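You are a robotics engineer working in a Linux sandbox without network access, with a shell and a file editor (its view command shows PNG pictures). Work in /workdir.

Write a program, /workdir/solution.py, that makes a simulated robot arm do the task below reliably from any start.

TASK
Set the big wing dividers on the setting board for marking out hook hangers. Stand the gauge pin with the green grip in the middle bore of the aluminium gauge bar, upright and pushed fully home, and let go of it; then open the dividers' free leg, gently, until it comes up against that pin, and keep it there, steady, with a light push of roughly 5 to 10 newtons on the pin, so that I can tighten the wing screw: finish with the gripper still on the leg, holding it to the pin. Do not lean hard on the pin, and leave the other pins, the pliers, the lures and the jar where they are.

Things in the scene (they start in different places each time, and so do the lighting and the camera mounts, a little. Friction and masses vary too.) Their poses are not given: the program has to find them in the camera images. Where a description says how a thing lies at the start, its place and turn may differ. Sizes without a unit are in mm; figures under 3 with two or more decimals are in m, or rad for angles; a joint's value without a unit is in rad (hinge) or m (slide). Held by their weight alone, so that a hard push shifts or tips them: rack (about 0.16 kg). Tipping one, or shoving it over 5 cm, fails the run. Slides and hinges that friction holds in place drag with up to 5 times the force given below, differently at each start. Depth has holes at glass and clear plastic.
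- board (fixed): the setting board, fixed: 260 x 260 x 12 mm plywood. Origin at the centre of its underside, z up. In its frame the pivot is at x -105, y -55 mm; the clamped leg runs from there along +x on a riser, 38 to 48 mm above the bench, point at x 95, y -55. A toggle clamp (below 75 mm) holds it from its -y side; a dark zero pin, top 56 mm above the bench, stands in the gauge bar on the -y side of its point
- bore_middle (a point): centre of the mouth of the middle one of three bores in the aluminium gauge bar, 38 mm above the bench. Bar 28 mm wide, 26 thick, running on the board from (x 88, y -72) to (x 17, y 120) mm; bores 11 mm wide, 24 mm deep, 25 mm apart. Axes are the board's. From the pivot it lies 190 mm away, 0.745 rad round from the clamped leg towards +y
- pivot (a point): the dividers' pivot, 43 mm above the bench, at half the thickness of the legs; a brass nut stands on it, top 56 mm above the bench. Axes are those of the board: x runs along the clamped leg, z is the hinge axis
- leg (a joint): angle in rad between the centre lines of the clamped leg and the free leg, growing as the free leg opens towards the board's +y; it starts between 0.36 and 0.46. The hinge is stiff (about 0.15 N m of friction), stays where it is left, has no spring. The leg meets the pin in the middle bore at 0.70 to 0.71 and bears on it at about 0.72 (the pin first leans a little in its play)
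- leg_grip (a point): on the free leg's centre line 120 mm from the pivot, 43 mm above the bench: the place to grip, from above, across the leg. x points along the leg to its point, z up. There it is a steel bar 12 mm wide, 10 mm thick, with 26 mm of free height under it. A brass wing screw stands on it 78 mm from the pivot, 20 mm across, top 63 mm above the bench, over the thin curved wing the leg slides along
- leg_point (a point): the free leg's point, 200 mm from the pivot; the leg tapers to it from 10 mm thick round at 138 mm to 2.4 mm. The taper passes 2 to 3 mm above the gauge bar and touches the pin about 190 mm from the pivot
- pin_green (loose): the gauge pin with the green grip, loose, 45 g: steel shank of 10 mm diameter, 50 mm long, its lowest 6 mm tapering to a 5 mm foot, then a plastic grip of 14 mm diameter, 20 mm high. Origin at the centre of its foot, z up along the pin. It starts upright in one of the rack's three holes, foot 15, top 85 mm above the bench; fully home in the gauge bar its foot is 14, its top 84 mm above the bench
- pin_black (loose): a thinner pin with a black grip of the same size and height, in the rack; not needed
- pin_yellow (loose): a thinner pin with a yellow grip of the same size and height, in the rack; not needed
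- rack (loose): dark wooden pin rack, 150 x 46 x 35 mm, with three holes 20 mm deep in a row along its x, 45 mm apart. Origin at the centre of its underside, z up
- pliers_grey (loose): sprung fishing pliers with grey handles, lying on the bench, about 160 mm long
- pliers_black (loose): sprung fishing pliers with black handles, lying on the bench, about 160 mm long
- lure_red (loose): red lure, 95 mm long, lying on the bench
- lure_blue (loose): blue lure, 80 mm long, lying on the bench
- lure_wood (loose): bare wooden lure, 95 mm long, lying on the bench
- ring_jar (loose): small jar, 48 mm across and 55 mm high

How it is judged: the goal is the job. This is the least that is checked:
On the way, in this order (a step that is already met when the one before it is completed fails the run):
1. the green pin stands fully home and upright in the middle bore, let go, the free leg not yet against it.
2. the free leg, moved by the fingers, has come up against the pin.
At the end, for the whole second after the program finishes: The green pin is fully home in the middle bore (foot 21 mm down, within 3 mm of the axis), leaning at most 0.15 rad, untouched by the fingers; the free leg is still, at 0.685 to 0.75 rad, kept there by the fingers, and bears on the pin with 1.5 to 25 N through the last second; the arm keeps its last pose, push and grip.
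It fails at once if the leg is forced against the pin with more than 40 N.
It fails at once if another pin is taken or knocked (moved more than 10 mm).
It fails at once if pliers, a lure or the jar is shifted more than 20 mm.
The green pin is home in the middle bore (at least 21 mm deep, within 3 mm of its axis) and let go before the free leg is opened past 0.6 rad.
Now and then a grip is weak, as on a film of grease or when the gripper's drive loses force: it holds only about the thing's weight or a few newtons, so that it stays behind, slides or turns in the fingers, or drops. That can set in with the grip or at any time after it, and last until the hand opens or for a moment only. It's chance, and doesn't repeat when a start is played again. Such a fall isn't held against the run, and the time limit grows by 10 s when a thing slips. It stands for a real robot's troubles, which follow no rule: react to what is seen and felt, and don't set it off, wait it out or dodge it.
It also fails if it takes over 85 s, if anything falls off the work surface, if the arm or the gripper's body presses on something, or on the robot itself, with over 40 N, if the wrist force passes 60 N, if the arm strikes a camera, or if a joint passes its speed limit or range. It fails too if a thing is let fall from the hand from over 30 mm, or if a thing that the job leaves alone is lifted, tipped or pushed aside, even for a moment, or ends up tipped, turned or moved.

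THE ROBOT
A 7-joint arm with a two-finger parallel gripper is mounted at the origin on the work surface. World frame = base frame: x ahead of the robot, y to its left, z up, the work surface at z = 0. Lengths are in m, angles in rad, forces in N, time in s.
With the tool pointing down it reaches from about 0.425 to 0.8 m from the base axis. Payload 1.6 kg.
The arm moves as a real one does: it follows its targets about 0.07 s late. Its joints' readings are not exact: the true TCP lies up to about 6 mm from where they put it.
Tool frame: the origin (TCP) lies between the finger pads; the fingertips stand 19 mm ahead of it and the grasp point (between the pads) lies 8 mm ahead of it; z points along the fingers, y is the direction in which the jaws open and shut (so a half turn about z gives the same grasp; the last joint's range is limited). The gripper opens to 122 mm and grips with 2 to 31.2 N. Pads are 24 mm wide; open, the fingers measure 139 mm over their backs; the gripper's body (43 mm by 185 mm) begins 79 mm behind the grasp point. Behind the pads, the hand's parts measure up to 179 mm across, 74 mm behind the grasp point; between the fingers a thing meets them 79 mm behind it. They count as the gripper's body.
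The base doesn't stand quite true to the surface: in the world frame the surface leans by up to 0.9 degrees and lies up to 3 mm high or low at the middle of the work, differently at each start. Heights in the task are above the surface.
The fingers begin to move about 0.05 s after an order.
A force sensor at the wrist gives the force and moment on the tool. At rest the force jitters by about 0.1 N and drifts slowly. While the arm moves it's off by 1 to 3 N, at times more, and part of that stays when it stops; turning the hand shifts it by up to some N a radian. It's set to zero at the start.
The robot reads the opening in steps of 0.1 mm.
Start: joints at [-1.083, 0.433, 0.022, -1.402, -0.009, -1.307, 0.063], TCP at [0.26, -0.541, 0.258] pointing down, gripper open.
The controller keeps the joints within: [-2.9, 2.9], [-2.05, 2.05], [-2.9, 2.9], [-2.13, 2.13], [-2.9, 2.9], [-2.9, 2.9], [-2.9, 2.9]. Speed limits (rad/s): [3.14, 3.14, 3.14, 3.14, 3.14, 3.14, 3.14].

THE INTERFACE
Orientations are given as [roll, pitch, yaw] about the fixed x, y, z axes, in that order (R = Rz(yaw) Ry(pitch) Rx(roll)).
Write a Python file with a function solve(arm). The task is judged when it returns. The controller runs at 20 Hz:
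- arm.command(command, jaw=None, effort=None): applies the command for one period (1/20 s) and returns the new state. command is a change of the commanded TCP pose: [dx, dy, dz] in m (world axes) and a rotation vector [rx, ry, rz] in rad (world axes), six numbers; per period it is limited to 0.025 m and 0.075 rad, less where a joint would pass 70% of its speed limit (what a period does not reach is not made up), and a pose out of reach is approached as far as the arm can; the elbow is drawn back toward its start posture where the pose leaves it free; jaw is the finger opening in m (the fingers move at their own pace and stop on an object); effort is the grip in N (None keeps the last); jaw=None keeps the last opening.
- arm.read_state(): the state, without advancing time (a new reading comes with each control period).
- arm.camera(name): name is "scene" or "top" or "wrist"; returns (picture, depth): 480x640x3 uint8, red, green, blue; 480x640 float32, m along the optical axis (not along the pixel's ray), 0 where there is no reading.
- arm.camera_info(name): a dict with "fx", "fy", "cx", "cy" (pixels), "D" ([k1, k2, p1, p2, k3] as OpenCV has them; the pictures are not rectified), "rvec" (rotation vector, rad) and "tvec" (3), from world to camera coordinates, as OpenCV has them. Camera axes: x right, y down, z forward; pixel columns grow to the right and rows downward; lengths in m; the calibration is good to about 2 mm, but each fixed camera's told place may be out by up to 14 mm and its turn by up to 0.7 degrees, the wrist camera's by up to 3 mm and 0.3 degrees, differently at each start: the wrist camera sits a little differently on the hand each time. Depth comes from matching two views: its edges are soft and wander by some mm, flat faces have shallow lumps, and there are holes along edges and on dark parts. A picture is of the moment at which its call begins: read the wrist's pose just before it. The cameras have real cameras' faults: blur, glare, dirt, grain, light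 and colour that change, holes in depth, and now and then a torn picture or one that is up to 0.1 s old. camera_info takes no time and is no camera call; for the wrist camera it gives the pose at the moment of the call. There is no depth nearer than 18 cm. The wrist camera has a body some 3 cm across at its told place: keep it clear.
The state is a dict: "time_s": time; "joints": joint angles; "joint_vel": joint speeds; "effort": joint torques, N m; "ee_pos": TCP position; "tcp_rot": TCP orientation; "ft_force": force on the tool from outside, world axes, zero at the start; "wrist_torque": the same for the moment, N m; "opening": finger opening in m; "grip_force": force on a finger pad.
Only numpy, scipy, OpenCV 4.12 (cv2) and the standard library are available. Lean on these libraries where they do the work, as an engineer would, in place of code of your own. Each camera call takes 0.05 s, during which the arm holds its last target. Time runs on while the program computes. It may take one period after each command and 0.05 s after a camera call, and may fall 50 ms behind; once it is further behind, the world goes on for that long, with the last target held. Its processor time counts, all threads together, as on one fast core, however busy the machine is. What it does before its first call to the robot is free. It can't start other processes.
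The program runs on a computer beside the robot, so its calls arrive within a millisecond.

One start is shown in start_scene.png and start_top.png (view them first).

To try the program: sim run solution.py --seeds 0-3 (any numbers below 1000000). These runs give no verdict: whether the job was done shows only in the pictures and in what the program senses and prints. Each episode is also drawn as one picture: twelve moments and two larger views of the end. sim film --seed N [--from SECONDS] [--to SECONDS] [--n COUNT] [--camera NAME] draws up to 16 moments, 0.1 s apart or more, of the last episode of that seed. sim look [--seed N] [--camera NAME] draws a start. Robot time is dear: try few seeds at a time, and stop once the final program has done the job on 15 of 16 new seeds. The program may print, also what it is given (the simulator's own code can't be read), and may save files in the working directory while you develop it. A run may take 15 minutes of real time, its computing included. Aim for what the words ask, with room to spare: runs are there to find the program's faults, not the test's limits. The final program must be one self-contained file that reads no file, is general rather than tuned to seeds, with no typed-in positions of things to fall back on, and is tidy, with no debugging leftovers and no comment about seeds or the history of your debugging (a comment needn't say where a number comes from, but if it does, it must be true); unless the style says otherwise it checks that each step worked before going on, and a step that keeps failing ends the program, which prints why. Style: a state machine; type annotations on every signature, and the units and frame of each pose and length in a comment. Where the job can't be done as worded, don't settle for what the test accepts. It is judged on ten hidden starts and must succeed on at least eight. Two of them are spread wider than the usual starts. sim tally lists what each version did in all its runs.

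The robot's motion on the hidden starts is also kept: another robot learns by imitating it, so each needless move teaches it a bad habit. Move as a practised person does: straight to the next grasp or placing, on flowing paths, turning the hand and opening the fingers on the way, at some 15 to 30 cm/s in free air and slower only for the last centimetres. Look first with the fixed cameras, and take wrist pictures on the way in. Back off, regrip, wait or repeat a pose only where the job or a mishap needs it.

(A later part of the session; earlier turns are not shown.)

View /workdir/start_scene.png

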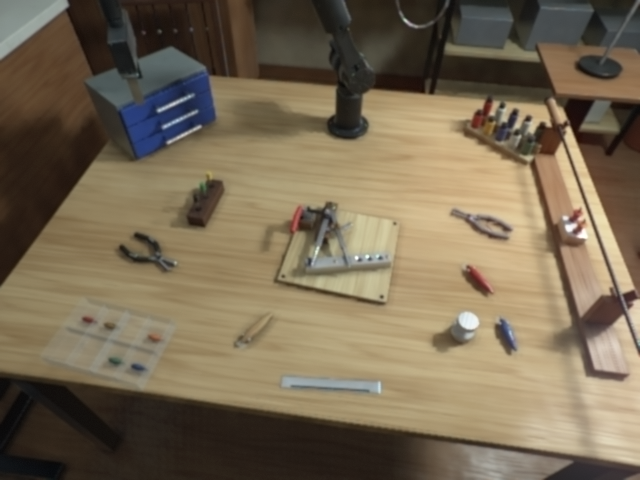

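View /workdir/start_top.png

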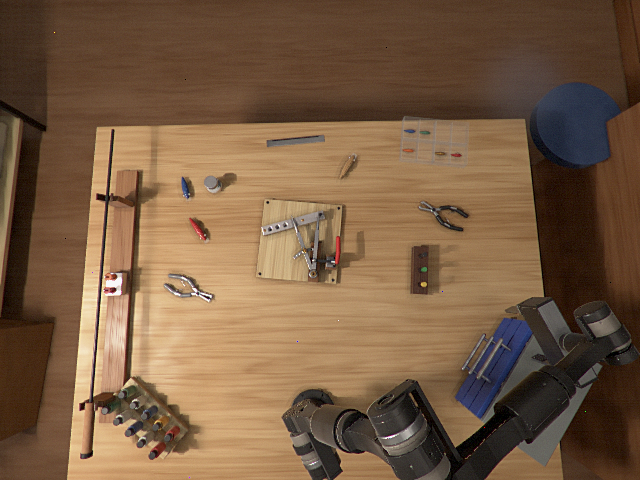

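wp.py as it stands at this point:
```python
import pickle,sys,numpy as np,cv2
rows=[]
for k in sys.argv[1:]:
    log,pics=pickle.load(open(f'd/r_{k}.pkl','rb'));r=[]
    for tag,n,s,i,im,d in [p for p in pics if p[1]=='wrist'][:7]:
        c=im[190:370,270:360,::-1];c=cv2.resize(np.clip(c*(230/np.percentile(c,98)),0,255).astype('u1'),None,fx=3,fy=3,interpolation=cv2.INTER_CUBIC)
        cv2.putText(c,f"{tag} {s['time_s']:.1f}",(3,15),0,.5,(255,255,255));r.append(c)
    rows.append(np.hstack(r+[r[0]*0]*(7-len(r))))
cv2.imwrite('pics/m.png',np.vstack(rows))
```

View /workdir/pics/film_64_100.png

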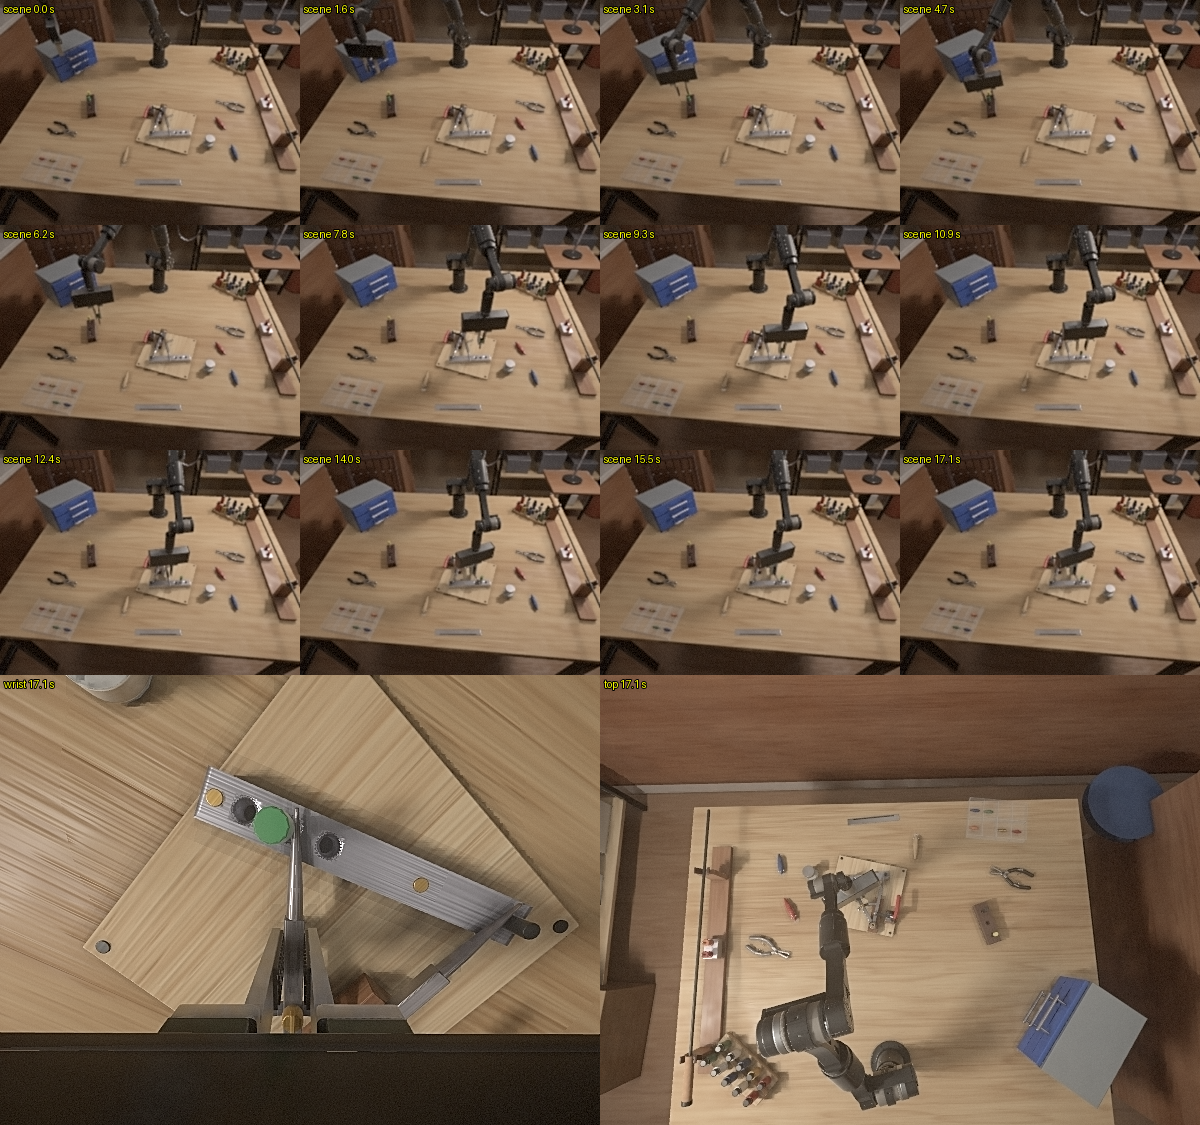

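```bash
cd /workdir && ls pics | grep -E '_1(0[89]|1[0-5])\.png'; sim tally | tail -8
```

```text
version 17, dev2.py: 2 runs, on seeds 20-21; peak wrist force 9 N, highest fall 72 mm, largest shift of a thing to be left alone 4 mm
version 18, dev.py: 4 runs, on seeds 22-25; peak wrist force 12 N, highest fall 0 mm, largest shift of a thing to be left alone 11 mm
version 19, dev.py: 3 runs, on seeds 20,23-24; peak wrist force 14 N, highest fall 0 mm, largest shift of a thing to be left alone 11 mm
version 20, dev.py: 3 runs, on seeds 4,20,23; peak wrist force 14 N, highest fall 0 mm, largest shift of a thing to be left alone 10 mm
version 21, dev2.py: 1 runs, on seeds 21; peak wrist force 12 N, highest fall 56 mm, largest shift of a thing to be left alone 2 mm
version 22, dev2.py: 1 runs, on seeds 18; peak wrist force 9 N, highest fall 30 mm, largest shift of a thing to be left alone 8 mm
version 23, dev.py: 4 runs, on seeds 26-29; peak wrist force 13 N, highest fall 0 mm, largest shift of a thing to be left alone 4 mm
version 24, solution.py as it stands: 8 runs, on seeds 100-107; peak wrist force 14 N, highest fall 0 mm, largest shift of a thing to be left alone 12 mm
```

```bash
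cd /workdir && sim tally; sim --help; sim tally --help; sim film --help; ls; ls pics | wc -l
```

```text
versions 1-12: 33 runs
version 13, dev2.py: 2 runs, on seeds 10,19; peak wrist force 16 N, highest fall 122 mm, largest shift of a thing to be left alone 1 mm
version 14, dev2.py: 1 runs, on seeds 15; peak wrist force 9 N, highest fall 0 mm, largest shift of a thing to be left alone 10 mm
version 15, dev2.py: 1 runs, on seeds 18; peak wrist force 17 N, highest fall 63 mm, largest shift of a thing to be left alone 14 mm
version 16, dev2.py: 1 runs, on seeds 18; peak wrist force 13 N, highest fall 30 mm, largest shift of a thing to be left alone 22 mm
version 17, dev2.py: 2 runs, on seeds 20-21; peak wrist force 9 N, highest fall 72 mm, largest shift of a thing to be left alone 4 mm
version 18, dev.py: 4 runs, on seeds 22-25; peak wrist force 12 N, highest fall 0 mm, largest shift of a thing to be left alone 11 mm
version 19, dev.py: 3 runs, on seeds 20,23-24; peak wrist force 14 N, highest fall 0 mm, largest shift of a thing to be left alone 11 mm
version 20, dev.py: 3 runs, on seeds 4,20,23; peak wrist force 14 N, highest fall 0 mm, largest shift of a thing to be left alone 10 mm
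version 21, dev2.py: 1 runs, on seeds 21; peak wrist force 12 N, highest fall 56 mm, largest shift of a thing to be left alone 2 mm
version 22, dev2.py: 1 runs, on seeds 18; peak wrist force 9 N, highest fall 30 mm, largest shift of a thing to be left alone 8 mm
version 23, dev.py: 4 runs, on seeds 26-29; peak wrist force 13 N, highest fall 0 mm, largest shift of a thing to be left alone 4 mm
version 24, solution.py as it stands: 8 runs, on seeds 100-107; peak wrist force 14 N, highest fall 0 mm, largest shift of a thing to be left alone 12 mm
usage: sim [-h] {run,look,film,tally} ...

positional arguments:
  {run,look,film,tally}

options:
  -h, --help            show this help message and exit
usage: sim tally [-h] [program]

positional arguments:
  program

options:
  -h, --help  show this help message and exit
usage: sim film [-h] [--seed SEED] [--from START] [--to STOP] [--n N]
                [--camera CAMERA]

options:
  -h, --help       show this help message and exit
  --seed SEED
  --from START
  --to STOP
  --n N
  --camera CAMERA
base.py
d
dev.py
dev2.py
ed.py
harness.py
idn.py
inj.py
k.py
kin.py
p0.py
p1.py
pics
salv.py
solution.py
start_scene.png
start_top.png
t0.py
t1.py
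t2.py
tr.py
v0.py
v1.py
v10.py
v11.py
v12.py
v13.py
v14.py
v2.py
v3.py
v4.py
v5.py
v6.py
v7.py
v8.py
v9.py
wp.py
72
```

```bash
cd /workdir && for s in 100 101 102 103 104 105 106 107 23; do sim film --seed $s --n 2 --camera top; done; python -c "
import cv2,glob,os
f=max(glob.glob('pics/*'),key=os.path.getmtime);print(f,cv2.imread(f).shape)"
```

```text
picture: /workdir/pics/part_0_100.png
picture: /workdir/pics/part_1_101.png
picture: /workdir/pics/part_2_102.png
picture: /workdir/pics/part_3_103.png
picture: /workdir/pics/part_4_104.png
picture: /workdir/pics/part_5_105.png
picture: /workdir/pics/part_6_106.png
picture: /workdir/pics/part_7_107.png
picture: /workdir/pics/part_8_23.png
pics/part_8_23.png (450, 1200, 3)
```

```bash
cd /workdir && cat > dif.py <<'E'
import cv2,sys,numpy as np
T=[]
for f in sys.argv[1:]:
    im=cv2.imread(f);a,b=im[:,:600],im[:,600:]
    ga,gb=[cv2.cvtColor(x,cv2.COLOR_BGR2GRAY).astype(float) for x in(a,b)]
    gb*=np.median(ga/(gb+1))
    o=np.dstack([gb,gb,ga]).clip(0,255).astype(np.uint8)[100:370,120:500]
    o=cv2.resize(o,None,fx=1.7,fy=1.7,interpolation=cv2.INTER_CUBIC);cv2.putText(o,f,(5,15),0,.5,(0,255,255));T.append(o)
while len(T)%3:T.append(T[0]*0)
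cv2.imwrite('pics/m.png',np.vstack([np.hstack(T[i:i+3]) for i in range(0,len(T),3)]))
E
python dif.py pics/part_[0-8]_*.png
```

View /workdir/pics/m.png

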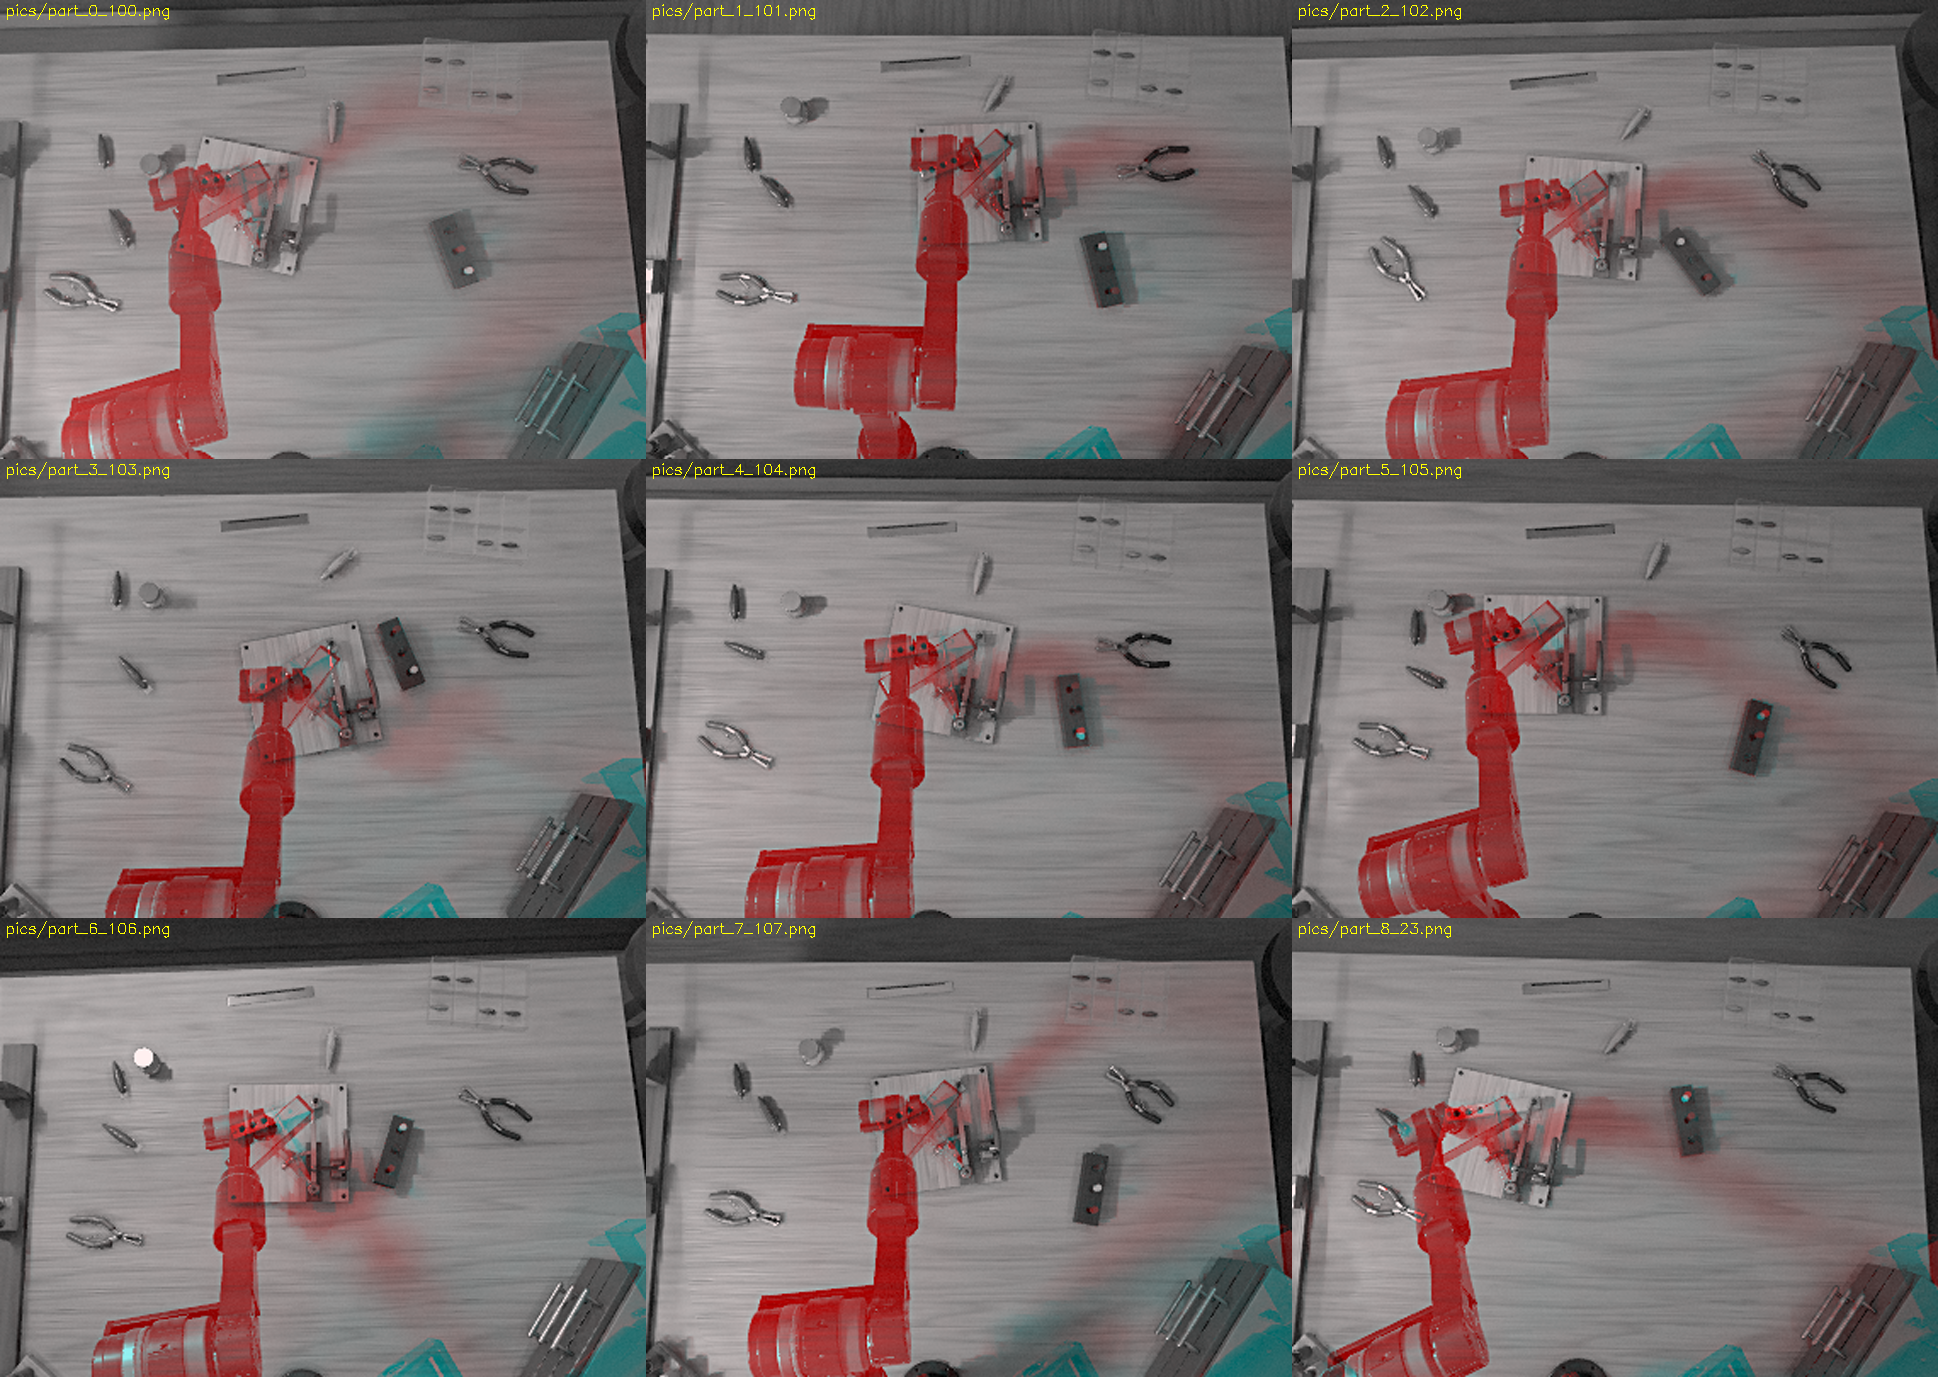

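```bash
cd /workdir && for s in 104 105 23; do sim film --seed $s --from 0 --to 7.5 --n 16 --camera wrist; done
```

```text
picture: /workdir/pics/part_9_104.png
picture: /workdir/pics/part_10_105.png
picture: /workdir/pics/part_11_23.png
```

View /workdir/pics/part_9_104.png

View /workdir/pics/part_10_105.png

View /workdir/pics/part_11_23.png

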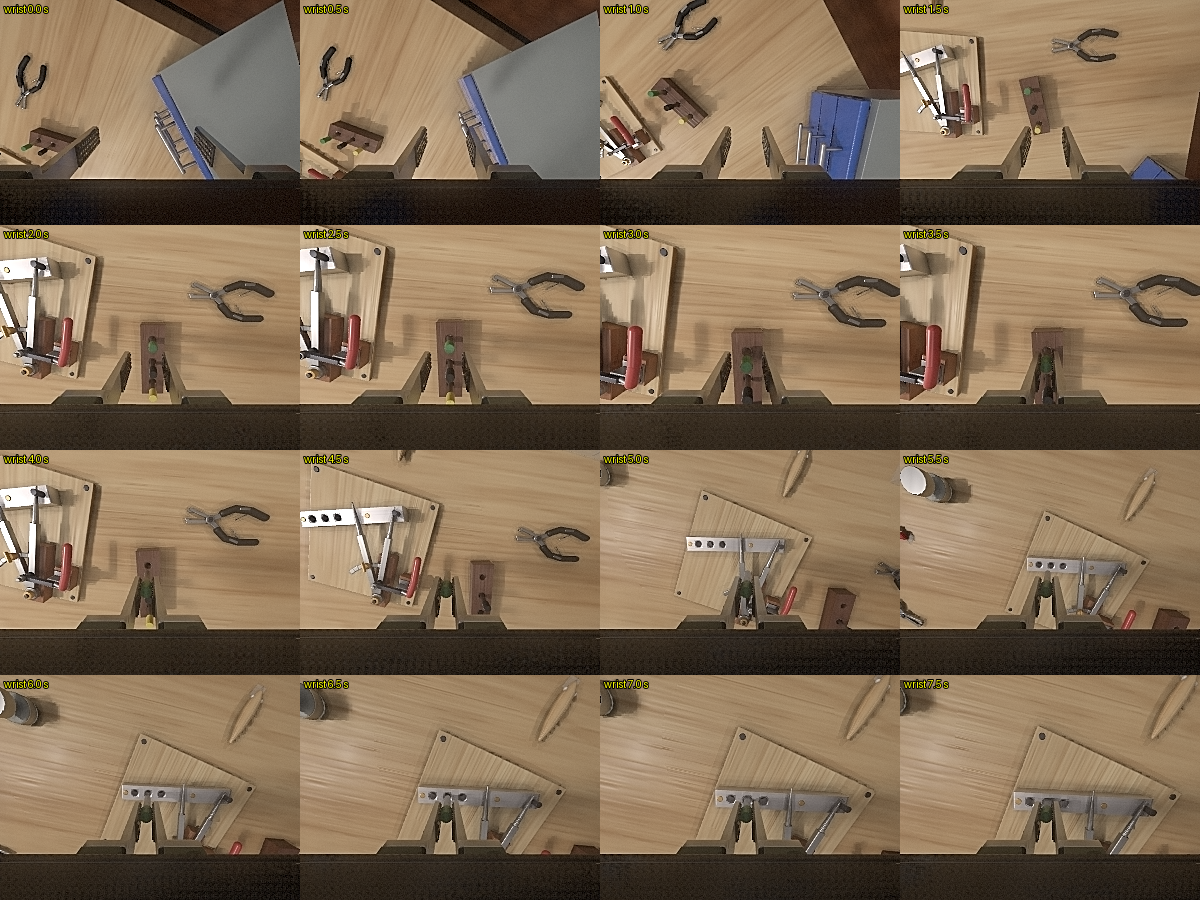

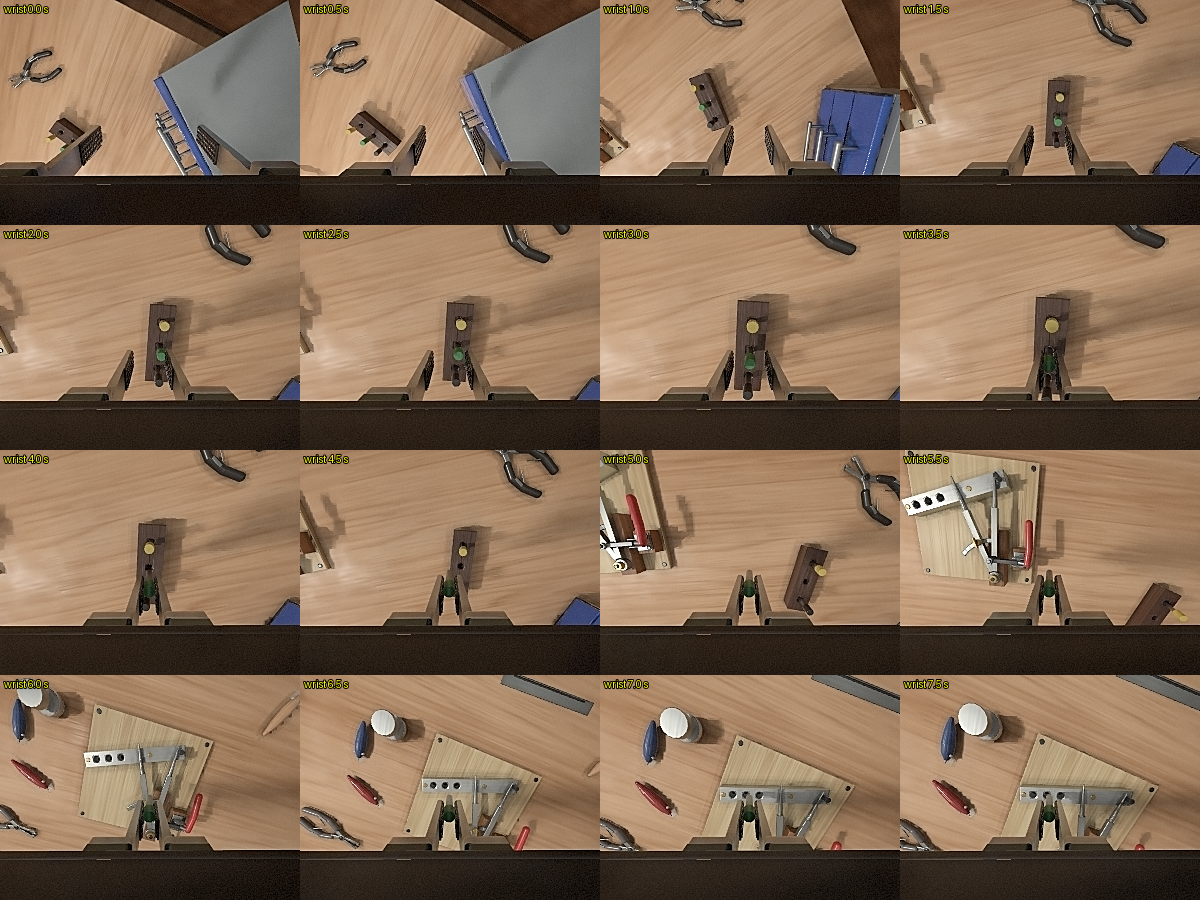

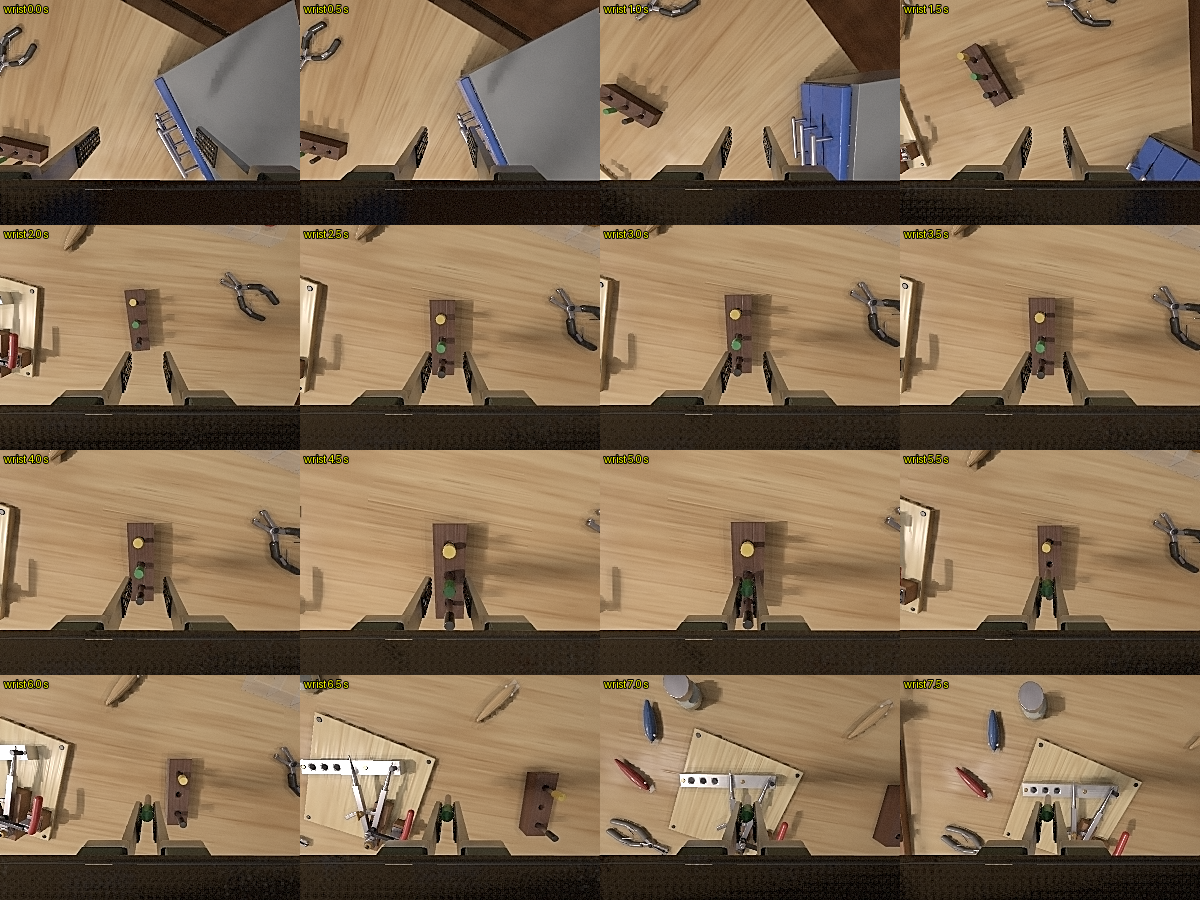

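```bash
cd /workdir && cat harness.py tr.py ed.py; ls -lt d | head -20; sim film --seed 105 --from 3.3 --to 3.9 --n 4 --camera wrist;  sim film --seed 23 --from 4.6 --to 5.7 --n 12 --camera wrist
```

```text

# ---- development harness
import pickle
np.set_printoptions(precision=4,suppress=True,linewidth=160)
INJECT=None
_ps=pin_slide
def pin_slide(*a):
    r=_ps(*a); print(f'slide {r*1e3:.1f}',end=' '); return r
class Spy:
    def __init__(s,arm): s.a=arm; s.log=[]; s.pics=[]; s.tag=''; s.job=None; s.mem={}
    def read_state(s): return s.a.read_state()
    def camera_info(s,n): return s.a.camera_info(n)
    def camera(s,n):
        st,i=s.a.read_state(),s.a.camera_info(n); r=s.a.camera(n); s.pics.append((s.tag,n,st,i,*r)); return r
    def command(s,c,jaw=None,effort=None):
        if INJECT: jaw,effort=INJECT(s,jaw,effort)
        st=s.a.command(c,jaw=jaw,effort=effort); j=s.job; x=()
        if s.tag=='seat_pin': x=(j.foot_depth(),)
        if s.tag in('open_leg','press_leg','after'): x=(j.leg_angle(),j.leg_load())
        s.log.append((s.tag,np.array(c),st,j.hand.zero,j.hand.target,x)); return st
def solve(arm):
    spy=Spy(arm); job=spy.job=Job(spy); key=spy.key=int(abs(arm.camera_info('top')['tvec'][0])*1e7); print('key',key)
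    def wrap(n):
        f=getattr(job,n)
        def g():
            spy.tag=n; k=len(spy.log); r=f(); h=job.hand; x=''
            if n in('grasp_pin','pick_up_pin') and hasattr(job,'held'): x=f'held {job.held.grip*1000} {job.held.axis} jaw {job.jaw_offset*1000:.1f}'
            if n=='seat_pin': x=f'held {job.held.grip*1000} tilt {job.held.axis[:2]} foot-mouth {(h.tcp+h.rotation.apply(job.held.foot)-job.board.mouth)*1000} leg {job.board.leg:.3f}'
            if n in('grasp_leg','open_leg','press_leg'): x=f'ang {job.leg_angle():.3f} load {job.leg_load():.1f} drag {job.drag:.1f}'
            F=max([np.linalg.norm(l[2]['ft_force']-l[3][:3]) for l in spy.log[k:]],default=0)
            if x or F>6 or 'lost' in n: print(f"{h.state['time_s']:.2f} {n} F{F:.1f} open {h.opening*1000:.1f} g{h.state['grip_force']:.0f}",x)
            return r
        setattr(job,n,g)
    ff=job.feel_for_bore; job.feel_for_bore=lambda:(print('SPIRAL'),ff())[1]
    for st in State:
        if st is not State.DONE: wrap(st.name.lower())
    try:
        job.run(); spy.tag='after'; L=[]
        for _ in range(22): arm.camera('top'); H=job.hand; H.state=arm.read_state(); H.wrenches.append(np.r_[H.state['ft_force'],H.state['wrist_torque']]); L.append((job.leg_load(),job.leg_angle()))
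        print('weak',[(l[0],round(l[2]['time_s'],1),round(l[2]['grip_force'],1)) for l in spy.log if l[2]['opening']<.0145 and l[2]['grip_force']<22][::8])
        print('after',np.min(L,0),np.max(L,0))
    except GiveUp as e: print('STOPPED',e)
    finally:
        spy.camera('wrist'); pickle.dump((spy.log,spy.pics[:24]),open(f'd/r_{key}.pkl','wb'))
import pickle,sys,numpy as np
np.set_printoptions(precision=1,suppress=True,linewidth=170,floatmode='fixed',sign=' ')
log,pics=pickle.load(open(f'd/r_{sys.argv[1]}.pkl','rb'))
for tag,c,s,z,t,x in log:
    if float(sys.argv[2])<=s['time_s']<=float(sys.argv[3]): print(f"{s['time_s']:.2f}",tag[:9],'c',c[:3]*1e3,'p',s['ee_pos']*1e3,'e',(s['ee_pos']-t)*1e3,'F',s['ft_force']-z[:3],'%.1f %.0f'%(s['opening']*1e3,s['grip_force']),*['%.4f'%v for v in x])
s=open('solution.py').read()
def rep(a,b):
    global s
    assert s.count(a)==1,a
    s=s.replace(a,b)
def between(a,b,new):
    global s
    i=s.index(a);j=s.index(b,i);s=s[:i]+new+s[j:]
def save():
    open('solution.py','w').write(s);open('dev.py','w').write(s+open('harness.py').read())
total 676352
-rw-r--r-- 1 agent agent 19545165 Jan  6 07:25 r_132204.pkl
-rw-r--r-- 1 agent agent 15253427 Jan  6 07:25 r_251987.pkl
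-rw-r--r-- 1 agent agent 15243169 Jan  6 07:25 r_352231.pkl
-rw-r--r-- 1 agent agent 15239031 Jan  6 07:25 r_47481.pkl
-rw-r--r-- 1 agent agent 28241453 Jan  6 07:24 r_237508.pkl
-rw-r--r-- 1 agent agent 30616177 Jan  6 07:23 r_252967.pkl
-rw-r--r-- 1 agent agent 15273433 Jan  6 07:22 r_448322.pkl
-rw-r--r-- 1 agent agent 15262783 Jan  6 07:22 r_568327.pkl
-rw-r--r-- 1 agent agent 15254209 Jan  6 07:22 r_205729.pkl
-rw-r--r-- 1 agent agent 15261786 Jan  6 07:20 r_107061.pkl
-rw-r--r-- 1 agent agent 15256221 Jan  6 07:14 r_136053.pkl
-rw-r--r-- 1 agent agent 15252287 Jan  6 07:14 r_235563.pkl
-rw-r--r-- 1 agent agent 21763257 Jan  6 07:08 r_194871.pkl
-rw-r--r-- 1 agent agent 39327793 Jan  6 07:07 r_326925.pkl
-rw-r--r-- 1 agent agent 34924178 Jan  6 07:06 r_526624.pkl
-rw-r--r-- 1 agent agent 39109292 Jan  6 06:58 r_114779.pkl
-rw-r--r-- 1 agent agent 15249853 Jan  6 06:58 r_137976.pkl
-rw-r--r-- 1 agent agent 32751732 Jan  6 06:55 r_307040.pkl
-rw-r--r-- 1 agent agent 36967985 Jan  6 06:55 r_126860.pkl
picture: /workdir/pics/part_12_105.png
picture: /workdir/pics/part_13_23.png
```

```bash
cd /workdir && cat > lift.py <<'E'
import pickle,sys,numpy as np
from scipy.spatial.transform import Rotation as R
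np.set_printoptions(precision=1,suppress=True,linewidth=170,floatmode='fixed',sign=' ')
for k in sys.argv[1:]:
    log,pics=pickle.load(open(f'd/r_{k}.pkl','rb'))
    i=[l[0] for l in log].index('carry_pin'); print('==',k)
    s0=log[i-1][2]; r=R.from_euler('xyz',s0['tcp_rot']).inv()
    for tag,c,s,z,t,x in log[i-9:i+13]:
        print(f"{s['time_s']:.2f}",tag[:5],'t',r.apply(t-s0['ee_pos'])*1e3,'p',r.apply(s['ee_pos']-s0['ee_pos'])*1e3,'rot',(r*R.from_euler('xyz',s['tcp_rot'])).as_rotvec()*1e3,'F',r.apply(s['ft_force']-z[:3]),'%.1f %.0f'%(s['opening']*1e3,s['grip_force']))
E
python lift.py 448322 568327 205729 132204
```

View /workdir/pics/part_13_23.png

```text
== 448322
4.50 grasp t [ 1.1 -0.2 -1.4] p [ 1.6 -2.2 -0.8] rot [ 1.9 -1.5 -4.1] F [-0.0 -0.2  0.2] 40.0 0
4.55 grasp t [ 1.1 -0.2 -0.9] p [ 1.6 -1.9  0.2] rot [ 1.2 -1.2 -2.9] F [ 0.3 -0.2  0.2] 40.0 0
4.60 grasp t [ 1.1 -0.2 -0.9] p [ 1.8 -1.5 -0.0] rot [ 0.2  0.2 -1.4] F [ 0.5 -0.3  0.1] 40.0 0
4.65 grasp t [ 1.1 -0.2 -0.9] p [ 1.6 -1.1 -0.1] rot [-0.3  0.8 -0.9] F [ 0.1 -0.0 -0.5] 40.0 0
4.70 grasp t [ 1.1 -0.2 -0.9] p [ 1.3 -1.0  0.1] rot [ 0.0  0.5 -0.8] F [ 0.1 -0.0 -0.0] 35.8 0
4.75 grasp t [ 1.1 -0.2 -0.9] p [ 1.0 -0.7 -0.1] rot [-0.1  0.5 -0.6] F [ 0.0 -0.0 -0.5] 27.9 0
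4.80 grasp t [ 1.1 -0.2 -0.9] p [ 0.6 -0.4 -0.1] rot [-0.1  0.5 -0.3] F [ 0.1 -0.0 -0.2] 18.8 0
4.85 grasp t [ 1.1 -0.2 -0.9] p [ 0.2 -0.1 -0.0] rot [ 0.2  0.3  0.5] F [-0.3 -0.4  0.0] 13.2 30
4.90 grasp t [ 1.1 -0.2 -0.9] p [ 0.0  0.0  0.0] rot [ 0.0  0.0  0.0] F [ 0.0  0.2 -0.8] 13.2 30
4.95 carry t [ 1.1 -0.2 -0.9] p [-0.1 -0.0  0.0] rot [ 0.0 -0.2 -0.5] F [ 0.1  0.3 -1.1] 13.2 30
5.00 carry t [ 1.1 -0.2 -1.1] p [-0.5 -0.3  0.0] rot [ 0.6 -1.1 -0.8] F [ 0.5  0.0 -0.8] 13.2 30
5.05 carry t [ 1.1 -0.2 -2.6] p [-0.6 -0.4 -0.2] rot [ 1.6 -2.4 -0.9] F [ 0.8  0.2  0.4] 13.2 30
5.10 carry t [ 1.1 -0.2 -6.0] p [-1.2 -1.0 -1.1] rot [ 4.0 -6.2 -1.1] F [ 0.3 -0.2  0.2] 13.2 30
5.15 carry t [  1.1  -0.2 -11.6] p [-1.4 -1.5 -3.3] rot [ 6.4 -9.8 -1.6] F [ 0.5  0.4  1.7] 13.2 30
5.20 carry t [  1.1  -0.2 -19.3] p [-1.9 -1.9 -9.0] rot [  8.3 -12.8  -1.5] F [ 0.8 -0.6  3.2] 13.2 30
5.25 carry t [  1.1  -0.2 -28.7] p [ -1.8  -1.9 -18.1] rot [  8.2 -13.0  -1.7] F [ 0.4  0.5  1.2] 13.2 30
5.30 carry t [  1.1  -0.2 -39.1] p [ -1.2  -1.6 -28.5] rot [  7.3 -11.8  -1.6] F [-0.5  0.5  0.0] 13.2 30
5.35 carry t [  1.2  -0.5 -49.8] p [ -0.9  -1.6 -39.4] rot [  6.6 -10.9  -1.5] F [ 0.2 -0.6 -0.0] 13.2 30
5.40 carry t [  1.3  -1.1 -59.9] p [ -0.5  -1.8 -50.0] rot [  5.9 -10.0  -1.2] F [ 0.3  1.3 -0.2] 13.2 30
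5.45 carry t [  1.5  -2.2 -68.9] p [ -0.1  -2.4 -59.8] rot [ 5.0 -8.9 -1.1] F [ 0.5  1.0  0.3] 13.2 30
5.50 carry t [  1.9  -4.0 -76.0] p [  0.3  -3.6 -67.8] rot [ 4.3 -8.0 -2.0] F [ 0.2  0.1 -0.1] 13.2 30
5.55 carry t [  2.4  -6.4 -81.0] p [  0.8  -5.6 -74.0] rot [ 3.7 -7.1 -2.2] F [-0.4  0.5 -0.3] 13.2 30
== 568327
4.20 grasp t [ 0.2  0.3 -1.9] p [-1.1  0.2 -1.3] rot [ 3.7 -3.6 -1.7] F [ 0.2  0.5  0.7] 40.0 0
4.25 grasp t [ 0.1  0.3 -0.8] p [-0.7 -0.0  0.4] rot [ 3.1 -3.2 -1.4] F [ 0.0  0.1  0.6] 40.0 0
4.30 grasp t [ 0.1  0.3 -0.8] p [-0.3  0.2  0.2] rot [ 1.7 -2.0 -0.8] F [ 0.0 -0.2  0.4] 40.0 0
4.35 grasp t [ 0.1  0.3 -0.8] p [ 0.1  0.3 -0.1] rot [ 0.5 -0.7 -0.1] F [-0.0 -0.5 -0.6] 40.0 0
4.40 grasp t [ 0.1  0.3 -0.8] p [ 0.3  0.2  0.3] rot [ 0.3  0.1  0.8] F [ 0.1 -0.1 -0.4] 35.8 0
4.45 grasp t [ 0.1  0.3 -0.8] p [ 0.2  0.1  0.2] rot [ 0.4  0.0  0.4] F [-0.1 -0.3 -0.3] 27.9 0
4.50 grasp t [ 0.1  0.3 -0.8] p [ 0.3  0.1 -0.1] rot [-0.2  0.3  0.2] F [ 0.0 -0.1 -0.9] 18.8 0
4.55 grasp t [ 0.1  0.3 -0.8] p [ 0.3  0.1  0.0] rot [-0.3  0.5  0.3] F [-0.2 -0.6 -1.6] 13.1 30
4.60 grasp t [ 0.1  0.3 -0.8] p [ 0.0  0.0  0.0] rot [ 0.0  0.0  0.0] F [ 0.1 -0.4 -0.9] 13.1 30
4.65 carry t [ 0.1  0.3 -0.8] p [-0.1 -0.1 -0.0] rot [ 0.1 -0.3 -0.1] F [-0.0 -0.2 -0.7] 13.1 30
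4.70 carry t [ 0.1  0.3 -1.1] p [-0.3 -0.2 -0.0] rot [ 0.3 -0.6 -0.3] F [ 0.7  0.5 -0.6] 13.1 30
4.75 carry t [ 0.2  0.3 -2.5] p [-1.0 -0.9 -0.1] rot [ 2.7 -3.2 -0.2] F [ 0.2 -0.1 -0.0] 13.1 30
4.80 carry t [ 0.2  0.3 -5.9] p [-1.7 -1.7 -0.6] rot [ 5.7 -6.8 -0.6] F [ 0.6 -0.3  0.3] 13.1 30
4.85 carry t [  0.2   0.3 -11.6] p [-1.9 -2.0 -2.5] rot [  8.5 -10.2  -0.8] F [ 0.3  0.2  1.0] 13.1 30
4.90 carry t [  0.2   0.3 -19.3] p [-2.3 -2.5 -7.1] rot [ 11.3 -13.2  -0.7] F [-0.0 -0.4  2.0] 13.1 30
4.95 carry t [  0.2   0.3 -28.6] p [ -2.3  -2.5 -15.7] rot [ 11.8 -14.2  -0.8] F [-0.7 -0.9  0.8] 13.1 30
5.00 carry t [  0.2   0.2 -39.0] p [ -1.8  -1.9 -26.6] rot [ 10.1 -12.7  -0.6] F [-0.4 -0.3 -0.0] 13.1 30
5.05 carry t [  0.3  -0.1 -49.7] p [ -1.3  -1.5 -37.9] rot [  8.6 -11.3  -0.4] F [ 0.1  0.5 -0.8] 13.1 30
5.10 carry t [  0.6  -0.9 -59.9] p [ -1.1  -1.6 -48.7] rot [  7.6 -10.5  -0.4] F [ 0.0 -0.2  0.1] 13.1 30
5.15 carry t [  1.1  -2.4 -68.8] p [ -0.6  -2.3 -58.5] rot [ 6.6 -9.7 -0.8] F [ 1.3 -0.1 -0.5] 13.1 30
5.20 carry t [  1.8  -4.7 -76.0] p [ -0.0  -3.8 -66.6] rot [ 5.7 -8.9 -2.2] F [-0.9 -0.1 -0.8] 13.1 30
5.25 carry t [  2.9  -7.9 -81.0] p [  0.8  -6.4 -73.1] rot [ 4.9 -7.9 -4.9] F [-0.1 -0.4 -1.1] 13.1 30
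== 205729
4.95 grasp t [ 0.5 -0.3 -0.6] p [-1.8  2.3  0.2] rot [ 0.3 -0.5  4.3] F [-0.3 -0.3  0.0] 40.0 0
5.00 grasp t [ 0.5 -0.3 -0.6] p [-2.0  2.8  0.2] rot [-0.0 -0.6  4.6] F [-0.2  0.0  0.0] 40.0 0
5.05 grasp t [ 0.5 -0.3 -0.6] p [-2.0  2.8  0.1] rot [-0.2 -0.5  4.2] F [-0.0 -0.2  0.3] 40.0 0
5.10 grasp t [ 0.5 -0.3 -0.6] p [-1.6  2.3  0.1] rot [ 0.1 -0.2  3.1] F [ 0.3 -0.2  0.2] 40.0 0
5.15 grasp t [ 0.5 -0.3 -0.6] p [-1.2  1.8  0.0] rot [ 0.2  0.0  2.1] F [ 0.1 -0.4  0.0] 35.8 0
5.20 grasp t [ 0.5 -0.3 -0.6] p [-0.8  1.3  0.0] rot [ 0.1  0.1  1.4] F [-0.1  0.2  0.2] 27.9 0
5.25 grasp t [ 0.5 -0.3 -0.6] p [-0.5  0.8 -0.0] rot [ 0.1  0.1  0.9] F [ 0.3  0.4  0.1] 18.8 0
5.30 grasp t [ 0.5 -0.3 -0.6] p [-0.2  0.4 -0.0] rot [-0.0  0.2  0.3] F [ 0.0  0.2 -0.0] 13.1 30
5.35 grasp t [ 0.5 -0.3 -0.6] p [ 0.0  0.0  0.0] rot [ 0.0  0.0  0.0] F [-0.3  0.4  0.0] 13.1 30
5.40 carry t [ 0.5 -0.3 -0.6] p [ 0.2 -0.3 -0.0] rot [-0.0  0.0 -0.1] F [-0.2  0.3  0.1] 13.1 30
5.45 carry t [ 0.5 -0.3 -0.8] p [ 0.2 -0.3 -0.1] rot [-0.3 -0.2 -0.2] F [-0.3  0.4  0.7] 13.1 30
5.50 carry t [ 0.5 -0.3 -2.3] p [ 0.1 -0.4 -0.5] rot [ 0.2 -0.9  0.1] F [-0.1  0.6  0.7] 13.1 30
5.55 carry t [ 0.5 -0.3 -5.7] p [-0.0 -0.4 -1.5] rot [ 1.5 -2.9  0.2] F [-0.2  0.5  0.8] 13.1 30
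5.60 carry t [  0.5  -0.3 -11.3] p [ 0.4 -0.5 -3.4] rot [ 2.8 -3.7  0.1] F [ 0.5  0.6  1.4] 13.1 30
5.65 carry t [  0.5  -0.3 -19.0] p [-0.4 -1.0 -8.4] rot [ 5.4 -7.3  0.4] F [ 0.4 -0.1  1.8] 13.1 30
5.70 carry t [  0.5  -0.3 -28.4] p [ -0.2  -1.2 -17.4] rot [ 5.7 -7.4  0.2] F [ 0.2  1.1 -0.5] 13.1 30
5.75 carry t [  0.5  -0.4 -38.7] p [  0.7  -1.1 -28.1] rot [ 4.7 -5.5 -0.0] F [ 1.2  0.8 -0.6] 13.1 30
5.80 carry t [  0.6  -0.8 -49.4] p [  1.3  -1.2 -39.2] rot [ 3.8 -4.3  0.3] F [ 0.7  0.6 -1.2] 13.1 30
5.85 carry t [  1.0  -1.8 -59.6] p [  1.7  -1.7 -49.9] rot [ 2.9 -3.5  0.8] F [-1.5  0.5  0.7] 13.1 30
5.90 carry t [  1.5  -3.7 -68.7] p [  2.3  -2.8 -59.8] rot [ 2.0 -2.5  0.3] F [-1.0  1.2 -0.1] 13.1 30
5.95 carry t [  2.4  -6.5 -75.9] p [  3.1  -4.9 -67.9] rot [ 1.3 -1.8  2.0] F [-0.5  1.1  0.4] 13.1 30
6.00 carry t [  3.6 -10.5 -80.9] p [  3.8  -8.3 -74.2] rot [ 1.0 -1.8  4.3] F [-0.6  1.5 -0.2] 13.1 30
== 132204
3.95 grasp t [ 0.8  1.3 -1.4] p [ 2.0  0.4 -0.8] rot [ 0.9  2.6  0.6] F [-1.0 -0.0  0.6] 40.0 0
4.00 grasp t [ 0.8  1.3 -1.0] p [ 1.5  0.5 -0.1] rot [ 0.8  1.4  0.7] F [-0.3 -0.0 -0.3] 40.0 0
4.05 grasp t [ 0.8  1.3 -1.0] p [ 1.4  0.6 -0.3] rot [ 0.1  1.6  0.5] F [-0.1 -0.0 -0.4] 40.0 0
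4.10 grasp t [ 0.8  1.3 -1.0] p [ 1.1  0.5 -0.2] rot [ 0.1  1.3  0.5] F [ 0.5  0.4 -0.6] 40.0 0
4.15 grasp t [ 0.8  1.3 -1.0] p [ 0.7  0.3 -0.1] rot [ 0.5  0.5  0.5] F [ 0.5  0.0 -0.3] 35.8 0
4.20 grasp t [ 0.8  1.3 -1.0] p [ 0.3  0.2 -0.2] rot [ 0.5 -0.0  0.4] F [ 0.3 -0.1 -0.3] 27.9 0
4.25 grasp t [ 0.8  1.3 -1.0] p [ 0.1  0.0 -0.1] rot [ 0.5 -0.2  0.3] F [ 0.1 -0.1 -0.2] 18.8 0
4.30 grasp t [ 0.8  1.3 -1.0] p [ 0.0  0.0 -0.0] rot [ 0.4 -0.3 -0.1] F [ 0.3  0.3 -0.9] 13.1 30
4.35 grasp t [ 0.8  1.3 -1.0] p [ 0.0  0.0  0.0] rot [ 0.0  0.0  0.0] F [ 0.3  0.4 -1.3] 13.1 30
4.40 carry t [ 0.8  1.3 -1.0] p [ 0.0  0.0 -0.0] rot [-0.1  0.1 -0.1] F [ 0.3  0.3 -1.2] 13.1 30
4.45 carry t [ 0.8  1.3 -1.3] p [ 0.1  0.0 -0.0] rot [ 0.0  0.2  0.1] F [ 0.1  0.2 -0.3] 13.1 30
4.50 carry t [ 0.8  1.3 -2.7] p [ 0.1  0.0 -0.3] rot [ 0.6 -0.1  0.2] F [ 0.1  0.0  0.4] 13.1 30
4.55 carry t [ 0.8  1.3 -6.1] p [-0.1 -0.1 -1.5] rot [ 2.5 -2.1  0.2] F [-0.2  0.5  0.7] 13.1 30
4.60 carry t [  0.8   1.3 -11.8] p [-0.3 -0.4 -3.7] rot [ 5.9 -5.0  0.4] F [ 0.3  0.2  1.7] 13.1 30
4.65 carry t [  0.8   1.3 -19.5] p [-0.9 -1.1 -9.1] rot [ 9.1 -7.8  0.8] F [ 0.0 -0.4  1.8] 13.1 30
4.70 carry t [  0.8   1.3 -28.8] p [ -0.8  -0.9 -18.0] rot [ 8.8 -8.1  0.7] F [-0.0 -1.5  0.8] 13.1 30
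4.75 carry t [  0.9   1.2 -39.2] p [ -0.2  -0.4 -28.6] rot [ 7.4 -6.8  1.0] F [ 0.2  0.4 -0.4] 13.1 30
4.80 carry t [  1.2   0.7 -49.9] p [  0.2  -0.3 -39.5] rot [ 6.5 -6.1  2.1] F [ 1.2  0.1  0.3] 13.1 30
4.85 carry t [  2.0  -0.5 -60.0] p [  0.6  -0.5 -50.1] rot [ 5.7 -5.3  4.0] F [ 1.2  0.9 -0.8] 13.1 30
4.90 carry t [  3.4  -2.6 -69.0] p [  1.2  -1.0 -59.9] rot [ 4.7 -4.3  7.0] F [ 0.7 -0.5 -0.1] 13.1 30
4.95 carry t [  5.6  -5.7 -76.1] p [  1.8  -1.8 -67.9] rot [ 3.7 -3.7 14.3] F [-0.5 -1.4  0.0] 13.1 30
5.00 carry t [  8.6 -10.0 -81.1] p [  2.1  -3.3 -74.1] rot [ 0.7 -5.6 23.8] F [ 0.2  0.3 -0.4] 13.1 30
```

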